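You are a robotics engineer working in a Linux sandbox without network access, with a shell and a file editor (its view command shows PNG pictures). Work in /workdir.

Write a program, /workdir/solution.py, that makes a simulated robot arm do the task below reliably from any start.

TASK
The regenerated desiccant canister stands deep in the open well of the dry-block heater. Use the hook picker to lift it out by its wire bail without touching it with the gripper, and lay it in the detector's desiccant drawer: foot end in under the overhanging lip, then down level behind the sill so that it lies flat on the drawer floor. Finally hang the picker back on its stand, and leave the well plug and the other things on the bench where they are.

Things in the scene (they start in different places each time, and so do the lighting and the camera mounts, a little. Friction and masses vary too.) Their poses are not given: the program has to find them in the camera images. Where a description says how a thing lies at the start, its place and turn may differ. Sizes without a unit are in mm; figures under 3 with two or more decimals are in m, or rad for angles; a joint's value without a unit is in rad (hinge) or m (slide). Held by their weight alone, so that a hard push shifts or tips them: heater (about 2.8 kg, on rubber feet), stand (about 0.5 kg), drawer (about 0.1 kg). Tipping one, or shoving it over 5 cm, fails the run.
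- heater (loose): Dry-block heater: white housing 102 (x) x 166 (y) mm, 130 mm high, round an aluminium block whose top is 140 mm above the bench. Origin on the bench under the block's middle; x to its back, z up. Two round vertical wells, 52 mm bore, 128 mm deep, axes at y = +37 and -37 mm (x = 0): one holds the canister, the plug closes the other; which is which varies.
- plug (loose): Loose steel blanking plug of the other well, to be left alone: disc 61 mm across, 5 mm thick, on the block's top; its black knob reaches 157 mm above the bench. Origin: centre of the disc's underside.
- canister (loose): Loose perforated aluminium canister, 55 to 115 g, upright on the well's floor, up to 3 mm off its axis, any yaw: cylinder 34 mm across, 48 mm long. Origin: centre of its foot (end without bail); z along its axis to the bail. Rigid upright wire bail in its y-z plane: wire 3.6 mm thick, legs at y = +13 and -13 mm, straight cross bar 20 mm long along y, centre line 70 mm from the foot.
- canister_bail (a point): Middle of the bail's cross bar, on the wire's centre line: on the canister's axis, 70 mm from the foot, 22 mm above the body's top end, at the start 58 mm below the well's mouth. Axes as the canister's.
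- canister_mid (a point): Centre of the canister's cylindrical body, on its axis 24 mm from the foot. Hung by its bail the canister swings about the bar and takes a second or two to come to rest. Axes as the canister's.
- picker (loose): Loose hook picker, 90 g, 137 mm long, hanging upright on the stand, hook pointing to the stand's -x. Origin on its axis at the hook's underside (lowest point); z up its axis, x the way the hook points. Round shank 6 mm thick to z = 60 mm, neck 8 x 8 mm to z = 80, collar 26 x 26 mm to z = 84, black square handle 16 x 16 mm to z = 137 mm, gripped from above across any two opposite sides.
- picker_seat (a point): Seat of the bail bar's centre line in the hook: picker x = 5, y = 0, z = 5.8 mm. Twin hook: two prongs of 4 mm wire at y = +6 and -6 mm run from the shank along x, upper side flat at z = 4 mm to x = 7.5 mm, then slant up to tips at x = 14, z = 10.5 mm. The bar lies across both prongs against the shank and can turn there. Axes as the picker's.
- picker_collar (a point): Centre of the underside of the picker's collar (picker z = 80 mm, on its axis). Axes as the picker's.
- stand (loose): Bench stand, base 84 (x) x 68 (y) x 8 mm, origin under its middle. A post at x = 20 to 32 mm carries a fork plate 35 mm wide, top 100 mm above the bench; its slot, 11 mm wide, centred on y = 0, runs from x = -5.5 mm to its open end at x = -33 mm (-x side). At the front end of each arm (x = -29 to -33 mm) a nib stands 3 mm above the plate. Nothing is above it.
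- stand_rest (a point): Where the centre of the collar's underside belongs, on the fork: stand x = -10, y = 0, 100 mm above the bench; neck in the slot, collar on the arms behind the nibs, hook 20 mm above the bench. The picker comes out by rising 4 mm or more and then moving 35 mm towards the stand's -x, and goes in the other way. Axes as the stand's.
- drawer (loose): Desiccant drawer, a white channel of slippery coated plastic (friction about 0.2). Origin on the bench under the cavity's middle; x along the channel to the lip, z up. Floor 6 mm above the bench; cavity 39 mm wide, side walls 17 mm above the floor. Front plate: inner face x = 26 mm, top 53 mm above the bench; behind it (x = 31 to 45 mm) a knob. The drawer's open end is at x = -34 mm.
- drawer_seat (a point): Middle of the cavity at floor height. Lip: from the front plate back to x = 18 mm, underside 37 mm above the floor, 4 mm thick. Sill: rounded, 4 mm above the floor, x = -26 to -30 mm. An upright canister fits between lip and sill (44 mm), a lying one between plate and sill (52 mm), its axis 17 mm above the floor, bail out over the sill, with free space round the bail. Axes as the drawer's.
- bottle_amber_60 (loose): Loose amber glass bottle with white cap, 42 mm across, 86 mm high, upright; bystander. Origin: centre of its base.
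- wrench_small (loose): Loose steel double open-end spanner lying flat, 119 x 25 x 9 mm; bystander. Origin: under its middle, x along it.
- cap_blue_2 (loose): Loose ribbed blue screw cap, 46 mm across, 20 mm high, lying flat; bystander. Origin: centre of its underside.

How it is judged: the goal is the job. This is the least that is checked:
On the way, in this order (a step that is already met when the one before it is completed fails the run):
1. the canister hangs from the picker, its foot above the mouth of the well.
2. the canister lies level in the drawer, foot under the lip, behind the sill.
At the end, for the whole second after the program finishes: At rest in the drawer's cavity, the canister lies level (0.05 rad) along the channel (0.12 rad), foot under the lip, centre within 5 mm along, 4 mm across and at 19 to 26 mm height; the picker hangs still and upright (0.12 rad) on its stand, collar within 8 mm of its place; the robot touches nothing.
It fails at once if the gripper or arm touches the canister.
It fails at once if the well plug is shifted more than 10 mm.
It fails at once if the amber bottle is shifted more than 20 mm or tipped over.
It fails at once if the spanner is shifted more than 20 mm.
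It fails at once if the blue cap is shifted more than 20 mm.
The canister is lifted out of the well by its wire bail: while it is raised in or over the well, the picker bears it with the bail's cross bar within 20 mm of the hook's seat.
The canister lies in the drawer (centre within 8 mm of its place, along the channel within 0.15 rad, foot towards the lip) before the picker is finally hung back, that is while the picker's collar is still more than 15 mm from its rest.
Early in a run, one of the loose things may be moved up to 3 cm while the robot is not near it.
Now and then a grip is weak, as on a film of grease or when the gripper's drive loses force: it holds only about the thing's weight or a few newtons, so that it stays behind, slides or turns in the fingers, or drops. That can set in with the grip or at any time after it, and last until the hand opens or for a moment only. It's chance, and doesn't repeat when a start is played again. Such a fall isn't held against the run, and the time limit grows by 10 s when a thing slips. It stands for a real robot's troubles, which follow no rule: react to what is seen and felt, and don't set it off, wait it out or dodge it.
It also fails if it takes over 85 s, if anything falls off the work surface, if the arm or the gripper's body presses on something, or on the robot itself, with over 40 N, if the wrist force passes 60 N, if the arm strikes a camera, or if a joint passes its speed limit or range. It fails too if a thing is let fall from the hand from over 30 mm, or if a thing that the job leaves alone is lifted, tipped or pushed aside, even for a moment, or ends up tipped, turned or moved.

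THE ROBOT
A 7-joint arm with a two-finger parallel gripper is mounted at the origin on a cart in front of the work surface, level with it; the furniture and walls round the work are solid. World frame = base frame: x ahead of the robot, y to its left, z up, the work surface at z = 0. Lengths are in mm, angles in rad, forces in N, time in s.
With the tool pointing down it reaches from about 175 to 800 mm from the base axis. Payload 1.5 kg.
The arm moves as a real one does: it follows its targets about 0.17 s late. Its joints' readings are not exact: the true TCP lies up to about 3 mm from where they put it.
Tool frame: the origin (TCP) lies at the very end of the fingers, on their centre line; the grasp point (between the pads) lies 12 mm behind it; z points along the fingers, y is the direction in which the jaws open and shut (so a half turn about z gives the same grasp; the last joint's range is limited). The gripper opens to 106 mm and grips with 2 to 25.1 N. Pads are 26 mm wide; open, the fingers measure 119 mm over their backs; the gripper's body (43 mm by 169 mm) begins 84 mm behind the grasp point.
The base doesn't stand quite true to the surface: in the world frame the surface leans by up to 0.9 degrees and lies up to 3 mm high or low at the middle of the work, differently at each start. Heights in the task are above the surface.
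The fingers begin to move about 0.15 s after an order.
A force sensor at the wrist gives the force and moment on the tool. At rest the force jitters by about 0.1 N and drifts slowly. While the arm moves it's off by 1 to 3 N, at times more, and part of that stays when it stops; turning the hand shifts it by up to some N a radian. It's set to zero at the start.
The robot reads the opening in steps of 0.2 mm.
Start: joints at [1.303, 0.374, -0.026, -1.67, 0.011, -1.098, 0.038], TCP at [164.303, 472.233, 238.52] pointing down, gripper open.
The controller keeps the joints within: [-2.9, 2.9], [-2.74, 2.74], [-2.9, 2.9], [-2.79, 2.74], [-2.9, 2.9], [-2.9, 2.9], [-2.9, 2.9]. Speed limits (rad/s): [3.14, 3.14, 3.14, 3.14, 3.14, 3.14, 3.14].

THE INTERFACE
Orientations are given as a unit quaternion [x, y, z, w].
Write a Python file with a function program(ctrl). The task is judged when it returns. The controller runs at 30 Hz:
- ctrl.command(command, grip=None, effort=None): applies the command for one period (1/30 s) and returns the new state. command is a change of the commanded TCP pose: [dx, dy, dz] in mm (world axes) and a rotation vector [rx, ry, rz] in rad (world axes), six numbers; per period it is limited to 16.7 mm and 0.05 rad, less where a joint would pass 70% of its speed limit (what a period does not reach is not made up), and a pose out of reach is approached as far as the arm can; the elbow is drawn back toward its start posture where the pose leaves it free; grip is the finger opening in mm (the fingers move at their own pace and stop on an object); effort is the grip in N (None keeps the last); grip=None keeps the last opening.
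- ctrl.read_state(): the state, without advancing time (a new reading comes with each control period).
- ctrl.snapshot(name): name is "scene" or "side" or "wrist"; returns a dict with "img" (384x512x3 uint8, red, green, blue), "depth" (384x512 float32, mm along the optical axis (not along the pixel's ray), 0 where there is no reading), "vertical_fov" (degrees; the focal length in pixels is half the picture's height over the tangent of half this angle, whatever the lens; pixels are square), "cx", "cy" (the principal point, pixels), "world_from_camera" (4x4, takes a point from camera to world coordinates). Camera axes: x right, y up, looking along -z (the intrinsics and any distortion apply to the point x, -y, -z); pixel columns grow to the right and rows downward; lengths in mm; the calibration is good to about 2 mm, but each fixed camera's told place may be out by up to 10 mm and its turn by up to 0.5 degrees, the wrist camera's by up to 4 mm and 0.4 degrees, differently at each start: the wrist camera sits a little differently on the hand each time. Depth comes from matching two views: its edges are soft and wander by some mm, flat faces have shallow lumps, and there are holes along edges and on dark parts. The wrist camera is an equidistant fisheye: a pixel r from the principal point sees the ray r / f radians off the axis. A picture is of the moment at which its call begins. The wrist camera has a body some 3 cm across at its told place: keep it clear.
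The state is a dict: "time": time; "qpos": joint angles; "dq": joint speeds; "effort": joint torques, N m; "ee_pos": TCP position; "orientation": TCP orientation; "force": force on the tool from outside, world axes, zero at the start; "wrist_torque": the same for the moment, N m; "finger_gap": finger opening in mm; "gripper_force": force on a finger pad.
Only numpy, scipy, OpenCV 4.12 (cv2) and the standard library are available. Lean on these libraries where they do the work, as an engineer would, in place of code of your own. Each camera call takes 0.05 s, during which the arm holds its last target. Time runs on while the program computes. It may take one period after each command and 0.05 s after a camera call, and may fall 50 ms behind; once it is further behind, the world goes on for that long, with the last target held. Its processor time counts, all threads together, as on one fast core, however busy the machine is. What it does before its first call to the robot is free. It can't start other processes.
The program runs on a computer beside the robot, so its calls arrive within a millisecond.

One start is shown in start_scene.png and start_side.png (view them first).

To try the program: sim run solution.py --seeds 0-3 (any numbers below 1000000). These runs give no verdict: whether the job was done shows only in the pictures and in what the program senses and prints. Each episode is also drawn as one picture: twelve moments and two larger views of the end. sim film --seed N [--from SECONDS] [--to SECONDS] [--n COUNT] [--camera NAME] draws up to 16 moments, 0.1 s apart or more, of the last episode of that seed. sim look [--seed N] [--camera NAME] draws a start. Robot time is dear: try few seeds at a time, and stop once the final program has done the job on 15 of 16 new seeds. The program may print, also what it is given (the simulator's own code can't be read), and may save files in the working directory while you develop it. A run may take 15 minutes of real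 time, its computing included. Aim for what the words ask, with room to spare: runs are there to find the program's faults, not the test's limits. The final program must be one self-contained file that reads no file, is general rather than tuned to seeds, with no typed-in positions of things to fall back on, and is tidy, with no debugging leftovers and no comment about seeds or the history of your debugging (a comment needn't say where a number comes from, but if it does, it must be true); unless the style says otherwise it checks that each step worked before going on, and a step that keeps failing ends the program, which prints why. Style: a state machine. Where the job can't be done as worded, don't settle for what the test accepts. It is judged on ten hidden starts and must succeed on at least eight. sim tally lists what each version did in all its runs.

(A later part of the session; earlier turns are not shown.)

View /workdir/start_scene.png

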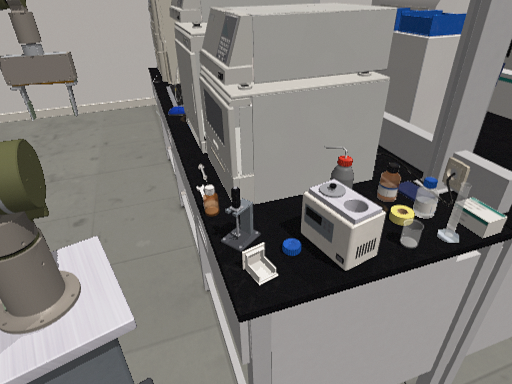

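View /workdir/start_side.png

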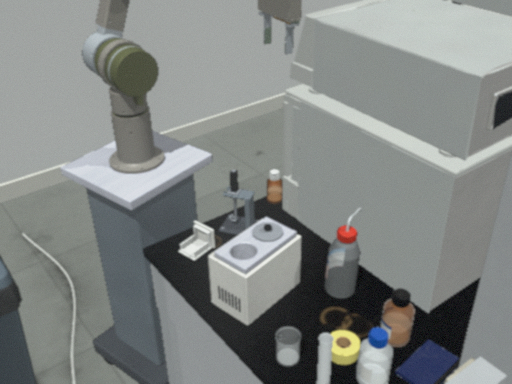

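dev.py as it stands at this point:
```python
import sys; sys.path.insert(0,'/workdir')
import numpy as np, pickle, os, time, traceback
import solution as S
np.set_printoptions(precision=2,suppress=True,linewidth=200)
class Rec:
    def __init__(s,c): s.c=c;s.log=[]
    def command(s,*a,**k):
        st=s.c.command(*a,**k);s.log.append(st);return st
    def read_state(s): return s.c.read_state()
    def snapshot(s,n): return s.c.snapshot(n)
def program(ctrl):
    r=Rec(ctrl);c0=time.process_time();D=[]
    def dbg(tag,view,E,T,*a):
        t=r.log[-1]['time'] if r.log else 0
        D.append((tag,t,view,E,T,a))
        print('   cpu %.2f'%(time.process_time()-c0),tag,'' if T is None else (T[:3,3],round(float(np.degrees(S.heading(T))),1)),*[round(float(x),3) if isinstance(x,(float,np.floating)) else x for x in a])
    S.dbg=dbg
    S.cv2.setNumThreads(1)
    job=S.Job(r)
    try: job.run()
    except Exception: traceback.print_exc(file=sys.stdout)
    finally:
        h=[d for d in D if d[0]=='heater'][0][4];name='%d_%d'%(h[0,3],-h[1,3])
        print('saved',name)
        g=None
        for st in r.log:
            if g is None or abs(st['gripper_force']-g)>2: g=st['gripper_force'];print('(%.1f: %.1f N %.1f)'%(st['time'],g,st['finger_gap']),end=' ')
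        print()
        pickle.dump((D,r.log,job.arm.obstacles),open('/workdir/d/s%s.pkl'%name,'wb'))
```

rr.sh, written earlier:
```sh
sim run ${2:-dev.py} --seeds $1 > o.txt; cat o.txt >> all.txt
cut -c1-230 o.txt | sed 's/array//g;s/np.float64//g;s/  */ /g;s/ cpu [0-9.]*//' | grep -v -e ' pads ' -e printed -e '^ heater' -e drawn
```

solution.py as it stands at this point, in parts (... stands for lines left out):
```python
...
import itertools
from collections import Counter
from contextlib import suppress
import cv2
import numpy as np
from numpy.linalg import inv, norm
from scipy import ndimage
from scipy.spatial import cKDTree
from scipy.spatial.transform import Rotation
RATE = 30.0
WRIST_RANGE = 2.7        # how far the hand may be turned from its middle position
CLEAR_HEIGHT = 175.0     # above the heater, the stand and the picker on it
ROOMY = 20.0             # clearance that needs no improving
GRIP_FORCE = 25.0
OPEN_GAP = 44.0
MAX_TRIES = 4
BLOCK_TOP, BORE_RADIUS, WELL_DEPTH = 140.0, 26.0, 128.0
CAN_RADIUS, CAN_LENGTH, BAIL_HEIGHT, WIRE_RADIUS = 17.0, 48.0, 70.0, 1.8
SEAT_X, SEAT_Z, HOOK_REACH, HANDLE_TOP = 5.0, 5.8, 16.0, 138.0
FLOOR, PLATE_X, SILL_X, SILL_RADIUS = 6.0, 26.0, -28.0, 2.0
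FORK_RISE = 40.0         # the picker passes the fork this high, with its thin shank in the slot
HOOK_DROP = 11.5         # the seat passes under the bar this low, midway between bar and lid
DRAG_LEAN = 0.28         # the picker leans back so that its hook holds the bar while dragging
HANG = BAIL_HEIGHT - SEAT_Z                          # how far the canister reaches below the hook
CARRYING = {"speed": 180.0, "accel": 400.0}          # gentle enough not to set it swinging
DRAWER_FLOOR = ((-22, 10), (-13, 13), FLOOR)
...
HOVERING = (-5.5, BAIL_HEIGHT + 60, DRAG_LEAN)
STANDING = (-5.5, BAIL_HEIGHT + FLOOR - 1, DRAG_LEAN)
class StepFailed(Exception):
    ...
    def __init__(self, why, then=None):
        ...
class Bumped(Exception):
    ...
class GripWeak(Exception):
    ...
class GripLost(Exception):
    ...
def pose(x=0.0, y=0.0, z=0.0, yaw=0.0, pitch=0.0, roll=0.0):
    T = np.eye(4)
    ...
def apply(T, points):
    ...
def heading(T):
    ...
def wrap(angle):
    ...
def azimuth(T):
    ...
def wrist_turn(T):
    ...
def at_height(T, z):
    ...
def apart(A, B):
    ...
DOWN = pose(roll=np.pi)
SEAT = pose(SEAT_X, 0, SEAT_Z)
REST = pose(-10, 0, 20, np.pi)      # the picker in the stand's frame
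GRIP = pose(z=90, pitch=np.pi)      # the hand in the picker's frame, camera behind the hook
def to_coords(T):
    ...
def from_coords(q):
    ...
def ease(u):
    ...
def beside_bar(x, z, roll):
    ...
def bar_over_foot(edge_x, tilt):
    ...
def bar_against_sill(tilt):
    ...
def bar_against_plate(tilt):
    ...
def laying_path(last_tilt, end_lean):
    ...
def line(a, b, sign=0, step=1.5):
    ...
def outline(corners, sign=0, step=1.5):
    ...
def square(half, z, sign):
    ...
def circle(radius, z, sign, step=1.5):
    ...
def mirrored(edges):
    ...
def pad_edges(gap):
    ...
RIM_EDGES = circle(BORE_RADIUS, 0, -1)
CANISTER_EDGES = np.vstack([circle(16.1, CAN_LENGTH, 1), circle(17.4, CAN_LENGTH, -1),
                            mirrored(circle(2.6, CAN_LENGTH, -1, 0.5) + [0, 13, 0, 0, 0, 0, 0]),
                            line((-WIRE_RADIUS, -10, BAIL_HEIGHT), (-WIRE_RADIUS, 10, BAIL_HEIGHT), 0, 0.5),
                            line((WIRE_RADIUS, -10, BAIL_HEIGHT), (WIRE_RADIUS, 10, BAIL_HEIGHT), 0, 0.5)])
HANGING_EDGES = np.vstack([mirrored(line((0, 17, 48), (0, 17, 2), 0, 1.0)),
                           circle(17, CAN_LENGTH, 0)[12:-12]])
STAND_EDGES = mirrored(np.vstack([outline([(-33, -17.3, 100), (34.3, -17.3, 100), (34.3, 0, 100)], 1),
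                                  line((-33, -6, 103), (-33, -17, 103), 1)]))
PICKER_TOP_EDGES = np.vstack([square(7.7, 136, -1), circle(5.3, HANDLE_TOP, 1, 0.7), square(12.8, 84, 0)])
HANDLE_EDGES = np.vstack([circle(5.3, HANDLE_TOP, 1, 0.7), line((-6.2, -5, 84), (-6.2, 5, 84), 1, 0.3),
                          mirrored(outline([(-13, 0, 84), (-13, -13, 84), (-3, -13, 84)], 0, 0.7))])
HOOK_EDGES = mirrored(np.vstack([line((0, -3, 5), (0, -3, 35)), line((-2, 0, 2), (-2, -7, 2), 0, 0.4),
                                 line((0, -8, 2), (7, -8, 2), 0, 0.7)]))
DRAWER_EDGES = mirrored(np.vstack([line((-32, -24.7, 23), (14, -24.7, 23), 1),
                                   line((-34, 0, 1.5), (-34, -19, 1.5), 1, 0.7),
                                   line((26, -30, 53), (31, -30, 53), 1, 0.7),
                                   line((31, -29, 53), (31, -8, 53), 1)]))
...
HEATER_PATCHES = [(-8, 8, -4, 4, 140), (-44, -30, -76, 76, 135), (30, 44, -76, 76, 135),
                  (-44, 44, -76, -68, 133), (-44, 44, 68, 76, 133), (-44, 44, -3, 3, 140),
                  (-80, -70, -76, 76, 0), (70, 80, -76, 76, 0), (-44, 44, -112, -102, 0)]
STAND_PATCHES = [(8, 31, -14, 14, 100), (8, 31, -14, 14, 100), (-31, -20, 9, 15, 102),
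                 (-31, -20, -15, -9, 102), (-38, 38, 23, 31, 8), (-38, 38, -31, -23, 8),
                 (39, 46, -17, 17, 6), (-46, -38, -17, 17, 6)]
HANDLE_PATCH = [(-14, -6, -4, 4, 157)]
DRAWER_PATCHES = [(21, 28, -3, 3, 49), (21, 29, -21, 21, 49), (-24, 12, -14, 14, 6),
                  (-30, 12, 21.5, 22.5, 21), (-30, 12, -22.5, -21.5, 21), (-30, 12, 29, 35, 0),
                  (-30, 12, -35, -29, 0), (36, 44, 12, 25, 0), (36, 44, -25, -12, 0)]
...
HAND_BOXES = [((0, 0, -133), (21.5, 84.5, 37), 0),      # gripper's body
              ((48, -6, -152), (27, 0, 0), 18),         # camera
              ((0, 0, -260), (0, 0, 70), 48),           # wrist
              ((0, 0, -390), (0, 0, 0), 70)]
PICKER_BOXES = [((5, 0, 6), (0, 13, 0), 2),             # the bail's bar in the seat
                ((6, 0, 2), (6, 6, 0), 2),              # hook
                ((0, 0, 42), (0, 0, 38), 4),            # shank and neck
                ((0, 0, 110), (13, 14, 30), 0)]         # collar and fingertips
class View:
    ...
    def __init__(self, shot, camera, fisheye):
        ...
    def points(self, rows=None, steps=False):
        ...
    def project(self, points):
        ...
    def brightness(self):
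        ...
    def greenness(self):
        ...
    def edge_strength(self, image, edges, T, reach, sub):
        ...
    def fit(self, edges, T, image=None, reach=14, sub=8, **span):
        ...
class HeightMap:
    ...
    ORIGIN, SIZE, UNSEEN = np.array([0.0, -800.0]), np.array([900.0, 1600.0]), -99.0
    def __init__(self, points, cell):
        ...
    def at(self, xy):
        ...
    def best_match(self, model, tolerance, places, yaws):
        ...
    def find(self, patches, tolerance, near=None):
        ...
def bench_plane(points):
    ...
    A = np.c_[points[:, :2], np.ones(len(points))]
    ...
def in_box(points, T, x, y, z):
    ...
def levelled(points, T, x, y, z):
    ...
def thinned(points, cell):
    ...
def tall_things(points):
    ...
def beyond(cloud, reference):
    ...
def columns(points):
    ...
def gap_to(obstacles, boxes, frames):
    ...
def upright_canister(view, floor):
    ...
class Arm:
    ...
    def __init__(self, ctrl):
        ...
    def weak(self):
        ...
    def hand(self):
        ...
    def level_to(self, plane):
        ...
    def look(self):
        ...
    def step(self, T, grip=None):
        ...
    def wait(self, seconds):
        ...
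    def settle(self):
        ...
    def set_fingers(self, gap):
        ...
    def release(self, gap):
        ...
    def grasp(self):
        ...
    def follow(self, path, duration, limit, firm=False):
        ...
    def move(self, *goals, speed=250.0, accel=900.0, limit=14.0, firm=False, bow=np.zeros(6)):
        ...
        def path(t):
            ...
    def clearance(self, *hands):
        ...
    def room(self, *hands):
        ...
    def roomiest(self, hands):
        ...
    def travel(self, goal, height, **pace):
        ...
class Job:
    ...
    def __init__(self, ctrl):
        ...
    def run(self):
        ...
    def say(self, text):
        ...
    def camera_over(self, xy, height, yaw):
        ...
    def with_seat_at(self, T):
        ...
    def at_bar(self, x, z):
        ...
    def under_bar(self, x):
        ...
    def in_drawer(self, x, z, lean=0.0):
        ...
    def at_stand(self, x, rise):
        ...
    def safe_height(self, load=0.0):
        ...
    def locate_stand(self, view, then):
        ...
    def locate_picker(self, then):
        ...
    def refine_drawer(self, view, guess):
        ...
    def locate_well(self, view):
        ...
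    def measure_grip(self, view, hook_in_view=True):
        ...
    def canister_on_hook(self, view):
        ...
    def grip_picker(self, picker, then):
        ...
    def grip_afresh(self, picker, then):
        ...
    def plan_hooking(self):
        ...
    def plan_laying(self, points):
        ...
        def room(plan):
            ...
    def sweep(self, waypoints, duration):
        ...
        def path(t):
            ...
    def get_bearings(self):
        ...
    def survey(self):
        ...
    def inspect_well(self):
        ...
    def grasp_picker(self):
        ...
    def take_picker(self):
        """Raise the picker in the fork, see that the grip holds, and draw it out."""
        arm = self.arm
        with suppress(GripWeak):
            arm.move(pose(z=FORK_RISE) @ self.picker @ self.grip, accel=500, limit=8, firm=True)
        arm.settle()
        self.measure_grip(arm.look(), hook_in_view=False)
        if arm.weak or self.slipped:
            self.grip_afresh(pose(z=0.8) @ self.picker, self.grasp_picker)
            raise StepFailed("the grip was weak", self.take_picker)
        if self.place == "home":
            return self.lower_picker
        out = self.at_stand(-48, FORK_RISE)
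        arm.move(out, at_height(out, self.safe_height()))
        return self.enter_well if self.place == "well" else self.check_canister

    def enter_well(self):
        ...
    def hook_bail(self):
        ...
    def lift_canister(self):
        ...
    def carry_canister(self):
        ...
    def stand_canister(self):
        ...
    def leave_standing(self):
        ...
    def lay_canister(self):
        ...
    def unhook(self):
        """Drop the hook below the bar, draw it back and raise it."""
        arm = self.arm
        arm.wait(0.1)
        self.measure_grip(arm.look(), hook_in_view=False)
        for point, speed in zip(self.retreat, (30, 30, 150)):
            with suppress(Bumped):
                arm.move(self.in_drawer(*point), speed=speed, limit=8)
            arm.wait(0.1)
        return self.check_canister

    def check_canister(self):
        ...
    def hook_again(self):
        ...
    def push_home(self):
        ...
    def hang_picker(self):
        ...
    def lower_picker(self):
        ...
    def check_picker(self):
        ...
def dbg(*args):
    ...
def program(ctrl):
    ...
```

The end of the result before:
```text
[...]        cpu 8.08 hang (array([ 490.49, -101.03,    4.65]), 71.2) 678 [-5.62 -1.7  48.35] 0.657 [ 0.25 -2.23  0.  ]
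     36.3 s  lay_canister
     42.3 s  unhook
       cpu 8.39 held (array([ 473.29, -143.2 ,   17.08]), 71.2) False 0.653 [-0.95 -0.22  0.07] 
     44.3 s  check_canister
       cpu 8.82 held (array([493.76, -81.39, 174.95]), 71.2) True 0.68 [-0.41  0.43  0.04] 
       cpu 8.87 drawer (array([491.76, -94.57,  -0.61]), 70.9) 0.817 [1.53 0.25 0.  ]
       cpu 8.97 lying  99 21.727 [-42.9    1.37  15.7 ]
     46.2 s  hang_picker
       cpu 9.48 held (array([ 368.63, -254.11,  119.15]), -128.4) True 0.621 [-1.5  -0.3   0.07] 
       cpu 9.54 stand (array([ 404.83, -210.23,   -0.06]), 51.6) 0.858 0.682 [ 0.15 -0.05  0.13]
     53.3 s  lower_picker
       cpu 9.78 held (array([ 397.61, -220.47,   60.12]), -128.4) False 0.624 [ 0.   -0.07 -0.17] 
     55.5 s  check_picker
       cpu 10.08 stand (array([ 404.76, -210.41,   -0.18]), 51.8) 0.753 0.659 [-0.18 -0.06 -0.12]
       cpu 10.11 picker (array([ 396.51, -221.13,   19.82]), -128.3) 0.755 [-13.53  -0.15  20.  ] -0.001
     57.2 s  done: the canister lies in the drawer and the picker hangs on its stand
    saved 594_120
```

```bash
cd /workdir; cat > fault.py <<'E'
import sys; sys.path.insert(0,'/workdir')
import dev, solution as S, numpy as np
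FAULT=open('/workdir/fault.txt').read().split()
G={'weak':False,'done':set(),'n':0}
oc=dev.Rec.command
def command(s,c,grip=None,effort=None):
    if grip: G['weak']=False
    G['n']+=1
    if G.get('at')==G['n']: G['weak']=True
    return oc(s,c,grip=grip,effort=15 if G['weak'] else effort)
dev.Rec.command=command
osay=S.Job.say
def say(j,t):
    osay(j,t)
    for f in FAULT:
        name,_,d=f.partition(':')
        if t==name and f not in G['done']:
            G['done'].add(f)
            if d=='short': j.push=j.push[:3]+[(x-6,z+3,l) for x,z,l in j.push[3:]]; G['ret']=j.retreat; j.retreat=[(x-6,z,l) for x,z,l in j.retreat]
            else: G['at']=G['n']+int(d)
    if t=='check_canister' and 'ret' in G: j.retreat=G.pop('ret')
S.Job.say=say
program=dev.program
E
echo "lift_canister:60 lay_canister:short" > fault.txt; bash rr.sh 20 fault.py | grep -vE '^ (stand|well|can|survey|match) '; echo "carry_canister:60" > fault.txt; bash rr.sh 21 fault.py | grep -vE '^ (stand|well|survey|match) '
python3 - <<'E'
import pickle,cv2,numpy as np,solution as S
D,log,O=pickle.load(open('d/s604_136.pkl','rb'))
tag,t,v,E,T,a=[d for d in D if d[0]=='drawer'][0]
P=S.thinned(S.in_box(v.points(),T,(-150,-42),(-45,45),(12,165)),5)
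print(np.round(P[P[:,0]>-95]).astype(int).tolist());print(np.linalg.inv(T)@[d for d in D if d[0]=='stand'][0][4])
E
```

```text
seed 20: ran (70.27 s, 2.1 s of it while the program computed)
 peaks (forces smoothed over 0.04 s; joint_speed as a share of its limit): {'wrist_N': 6.0, 'joint_speed': 0.54}
 0.0 s get_bearings
 0.3 s survey
 3.5 s inspect_well
 5.2 s grasp_picker
 picker (([ 444.96, -263.61, 20.39]), -133.0) 0.698 [-9.72 0.24 20. ] -0.011
 10.4 s take_picker
 held (([ 447.15, -262.03, 60.56]), -133.0) False 0.675 [-2.49 -0.09 0.1 ] 
 12.9 s enter_well
 options [20. 20. 20. 20. 20. 20. 20. 20. 20. 20. 20. 20. 20. 20.] ((20.0), (-15.337043169141843), 0)
 held (([ 654.38, -296.2 , 175.18]), -95.5) True 0.603 [-0.79 0.01 -0.06] 
 18.4 s hook_bail
 19.0 s lift_canister
 held (([ 662.04, -221.98, 84.8 ]), -95.5) False 0.54 [-0.77 0.06 0.07] 
 held (([ 662.03, -220.95, 215.27]), -95.4) False 0.692 [-1.62 0.1 0.1 ] 
 24.3 s lift_canister failed: the grip was weak
 24.3 s hook_bail
 held (([ 664.29, -209.19, 60.83]), -95.4) False 0.66 [-2.8 0.13 -5.74] SLIP
 held (([ 663.29, -205. , 60.43]), -95.5) False 0.664 [-3.04 -0.07 -0.96] 
 27.3 s lift_canister
 held (([ 661.41, -219.99, 84.15]), -95.5) False 0.526 [-2.48 -0.1 0.02] 
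 held (([ 661.45, -221.19, 239.36]), -95.5) True 0.59 [-1.33 0.04 -0.14] 
 hang (([ 660.28, -227.55, 175.14]), -95.5) 464 [-6.63 -0. 47.84] 0.555 [ 1.42 -0.56 0. ]
 30.2 s carry_canister
 drawer (([515.29, -70.45, -1.43]), 84.4) 0.818 [-4.49 3.7 0. ]
 plans 289 [ 6. 6. 6. -20.99]
 37.9 s stand_canister
 held (([513.54, -79.31, 121.46]), 84.5) True 0.614 [-0.32 0.38 0.18] 
 hang (([514.86, -75.94, 58.41]), 84.5) 671 [-4.74 -1.27 47.92] 0.525 [ 0.26 -0.97 0. ]
 drawer (([516.08, -71.07, -1.25]), 84.9) 0.802 [-0.55 -0.84 0. ]
 held (([514.85, -79.61, 67.16]), 84.9) True 0.543 [ 0.18 -0.43 0.09] 
 hang (([516.33, -76.02, 4.12]), 84.9) 687 [-5.44 -1.91 48.39] 0.486 [ 0.51 -1.18 0. ]
 40.0 s lay_canister
 46.1 s unhook
 held (([ 509.82, -127.65, 19.43]), 84.9) False 0.662 [-1.34 0.04 0.01] 
 48.2 s check_canister
 held (([515.49, -56.82, 173.99]), 84.9) True 0.699 [-0.35 0.62 -0.02] 
 drawer (([516.33, -70.67, -1.25]), 85.3) 0.866 [ 0.42 -0.22 0. ]
 lying 104 25.135 [-48.9 -0.77 21.37]
 50.1 s check_canister failed: the canister rests on the sill
 50.1 s push_home
 54.5 s unhook
 held (([ 511.92, -119.56, 4.5 ]), 85.2) False 0.611 [-0.37 0.03 -0.01] 
 56.3 s check_canister
 held (([517.14, -56.18, 173.36]), 85.3) True 0.696 [0. 0.08 0.03] 
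 drawer (([516.36, -68.54, -1.25]), 85.3) 0.855 [2.13 0.14 0. ]
 lying 100 22.004 [-43.23 0.49 18.25]
 58.2 s hang_picker
 held (([ 412.15, -297. , 120.02]), -132.4) True 0.546 [-1.34 -0.86 0.06] 
 64.8 s lower_picker
 held (([ 443.72, -266.21, 60.65]), -133.0) False 0.678 [ 0.03 -0.05 -0.07] 
 67.0 s check_picker
 picker (([ 442.85, -266.59, 20.31]), -132.5) 0.731 [-13.29 -0.32 20. ] 0.001
 68.7 s done: the canister lies in the drawer and the picker hangs on its stand
 saved 656_266
 (0.3: 0.0 N 106.0) (10.3: 25.0 N 15.8) (21.1: 15.0 N 16.0) (23.6: 9.3 N 16.0) (23.6: 15.0 N 16.0) (24.9: 25.0 N 15.8) (25.0: 0.0 N 16.7) (26.2: 19.4 N 15.8) (26.2: 25.0 N 15.8) (66.6: 0.0 N 16.7) 
1 run
seed 21: ran (85.93 s, 1.77 s of it while the program computed)
 peaks (forces smoothed over 0.04 s; joint_speed as a share of its limit): {'wrist_N': 3.62, 'joint_speed': 0.47}
 0.0 s get_bearings
 0.2 s survey
 3.1 s inspect_well
 can (([ 641.95, -119.7 , 12.08]), -77.8) 0.437 746 153 [0.19 0.31] -0.012
 4.8 s grasp_picker
 picker (([449.48, -97.21, 20.68]), -125.8) 0.728 [-10.47 0.28 20. ] -0.004
 9.9 s take_picker
 held (([452.11, -94.76, 60.5 ]), -125.8) False 0.657 [-3.14 -0.09 -0.39] 
 12.4 s enter_well
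 options [10.42 20. 13.87 20. 15.54 20. 15.9 20. 20. 20. 17.84 20. -8.14 20. ] ((20.0), -15.8, 0)
 held (([630.95, -72.06, 175.13]), 102.5) True 0.708 [-1.04 0.42 -0.11] 
 19.4 s hook_bail
 20.1 s lift_canister
 held (([ 643.28, -124.94, 83.85]), 102.5) False 0.709 [-0.6 -0.05 0.09] 
 held (([ 643.21, -124.25, 239.01]), 102.5) True 0.691 [ 0.03 -0.26 -0.08] 
 hang (([ 642.62, -119.37, 174.81]), 102.5) 516 [-7.58 -0.99 47.65] 0.618 [-0.11 -0.49 0. ]
 23.1 s carry_canister
 drawer (([ 466.89, -231.5 , -2.01]), 64.0) 0.814 [-3.3 0.75 0. ]
 plans 0 [6 6 6 6]
 28.6 s stand_canister
 held (([ 462.46, -239.18, 120.53]), 64.0) True 0.617 [-0.15 -0.05 0.04] 
 hang (([ 464.21, -235.99, 57.49]), 64.0) 654 [-5.36 -0.1 47.66] 0.595 [ 0.44 -0.17 0. ]
 drawer (([ 468.2 , -232.13, -1.64]), 64.8) 0.798 [ 0.01 -1.45 0. ]
 held (([ 464.54, -240.19, 67.22]), 64.8) True 0.612 [-0.11 0.1 0.03] 
 hang (([ 467.02, -237.19, 4.17]), 64.8) 687 [-5.39 -1.12 48.4 ] 0.607 [ 0.56 -0.97 0. ]
 30.6 s leave_standing
 33.5 s hang_picker
 held (([ 421.72, -136.4 , 121.06]), -125.5) True 0.661 [ 0.39 0.2 -0.01] 
 41.9 s lower_picker
 held (([450.21, -97.62, 60.88]), -125.2) False 0.648 [-1.66 -0.09 0.11] 
 44.3 s grasp_picker
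 picker (([448.89, -99.43, 20.67]), -125.5) 0.71 [-12.58 -0.51 20. ] 0.001
 48.4 s take_picker
 held (([450.17, -96.59, 59.82]), -125.5) False 0.656 [-3.03 -0.02 -0.28] 
 50.9 s check_canister
 held (([ 472.47, -219.73, 173.57]), 64.8) True 0.709 [-1.95 0.53 -0.03] 
 drawer (([ 468.1 , -232.08, -1.64]), 65.0) 0.87 [-0. 0.11 0. ]
 can (([ 464.76, -236.74, 4.36]), -120.6) 0.382 351 67 [-0.68 1.32] 0.022
 55.6 s check_canister failed: the canister stands upright
 55.6 s hook_again
 61.6 s stand_canister
 held (([ 465.11, -239.76, 121.93]), 65.1) True 0.619 [ 0.28 -0.37 0.02] 
 hang (([ 467.03, -236.32, 58.89]), 65.1) 619 [-4.91 -0.25 47.39] 0.663 [ 0.74 -0.31 0. ]
 drawer (([ 468.48, -232.12, -1.64]), 64.9) 0.811 [ 0.13 -0.36 0. ]
 held (([ 464.35, -239.93, 66.4 ]), 64.8) True 0.614 [-0.11 0.11 0.03] 
 hang (([ 465.08, -236.16, 3.35]), 64.8) 675 [-6.71 0.65 49.54] 0.569 [0.51 0.94 0. ]
 63.4 s lay_canister
 69.4 s unhook
 held (([ 447.57, -278.32, 15.5 ]), 64.8) False 0.716 [-0.63 -0. 0.02] 
 71.4 s check_canister
 held (([ 474.92, -219.46, 173.04]), 64.8) True 0.706 [-0.12 0.21 0.01] 
 drawer (([ 468.75, -231.78, -1.64]), 65.5) 0.863 [ 0.42 -0.11 0. ]
 lying 105 22.186 [-44.8 -0.21 17.74]
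 73.3 s hang_picker
 held (([ 421.22, -135.96, 120.37]), -125.5) True 0.674 [0.32 0.11 0.05] 
 80.6 s lower_picker
 held (([450.91, -97.78, 61.12]), -125.3) False 0.656 [-1.75 -0.02 0.09] 
 82.8 s check_picker
 picker (([449.14, -99.37, 20.68]), -125.2) 0.722 [-12.18 0.82 20. ] -0.013
 84.5 s done: the canister lies in the drawer and the picker hangs on its stand
 saved 624_162
 (0.2: 0.0 N 106.0) (9.7: 25.0 N 15.8) (25.3: 15.0 N 16.0) (43.7: 25.0 N 15.8) (43.8: 0.0 N 16.7) (48.2: 25.0 N 15.8) (82.4: 0.0 N 16.7) 
1 run
[[-67, -43, 18], [-63, -42, 20], [-63, -39, 17], [-57, -37, 18], [-53, -35, 17], [-62, -42, 21], [-57, -42, 21], [-52, -42, 21], [-47, -42, 22], [-44, -43, 21], [-53, -37, 21], [-48, -37, 21], [-89, -1, 100], [-78, 7, 99], [-86, 18, 100], [-82, 18, 100], [-83, 23, 99], [-86, 27, 99], [-89, 32, 97], [-94, 43, 99], [-93, -2, 101], [-93, 3, 101], [-88, 3, 101], [-92, 7, 101], [-87, 7, 101], [-83, 8, 101], [-78, 9, 101], [-92, 12, 101], [-88, 12, 101], [-83, 12, 101], [-78, 12, 101], [-92, 17, 101], [-87, 17, 101], [-83, 17, 101], [-79, 17, 101], [-92, 22, 101], [-87, 22, 101], [-82, 22, 101], [-92, 27, 101], [-88, 27, 101], [-92, 32, 101], [-93, 37, 101]]
[[   0.54816796    0.83636827    0.         -103.71251151]
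 [  -0.83636827    0.54816796    0.           26.22414884]
 [   0.            0.            1.            0.43327108]
 [   0.            0.            0.            1.        ]]
```

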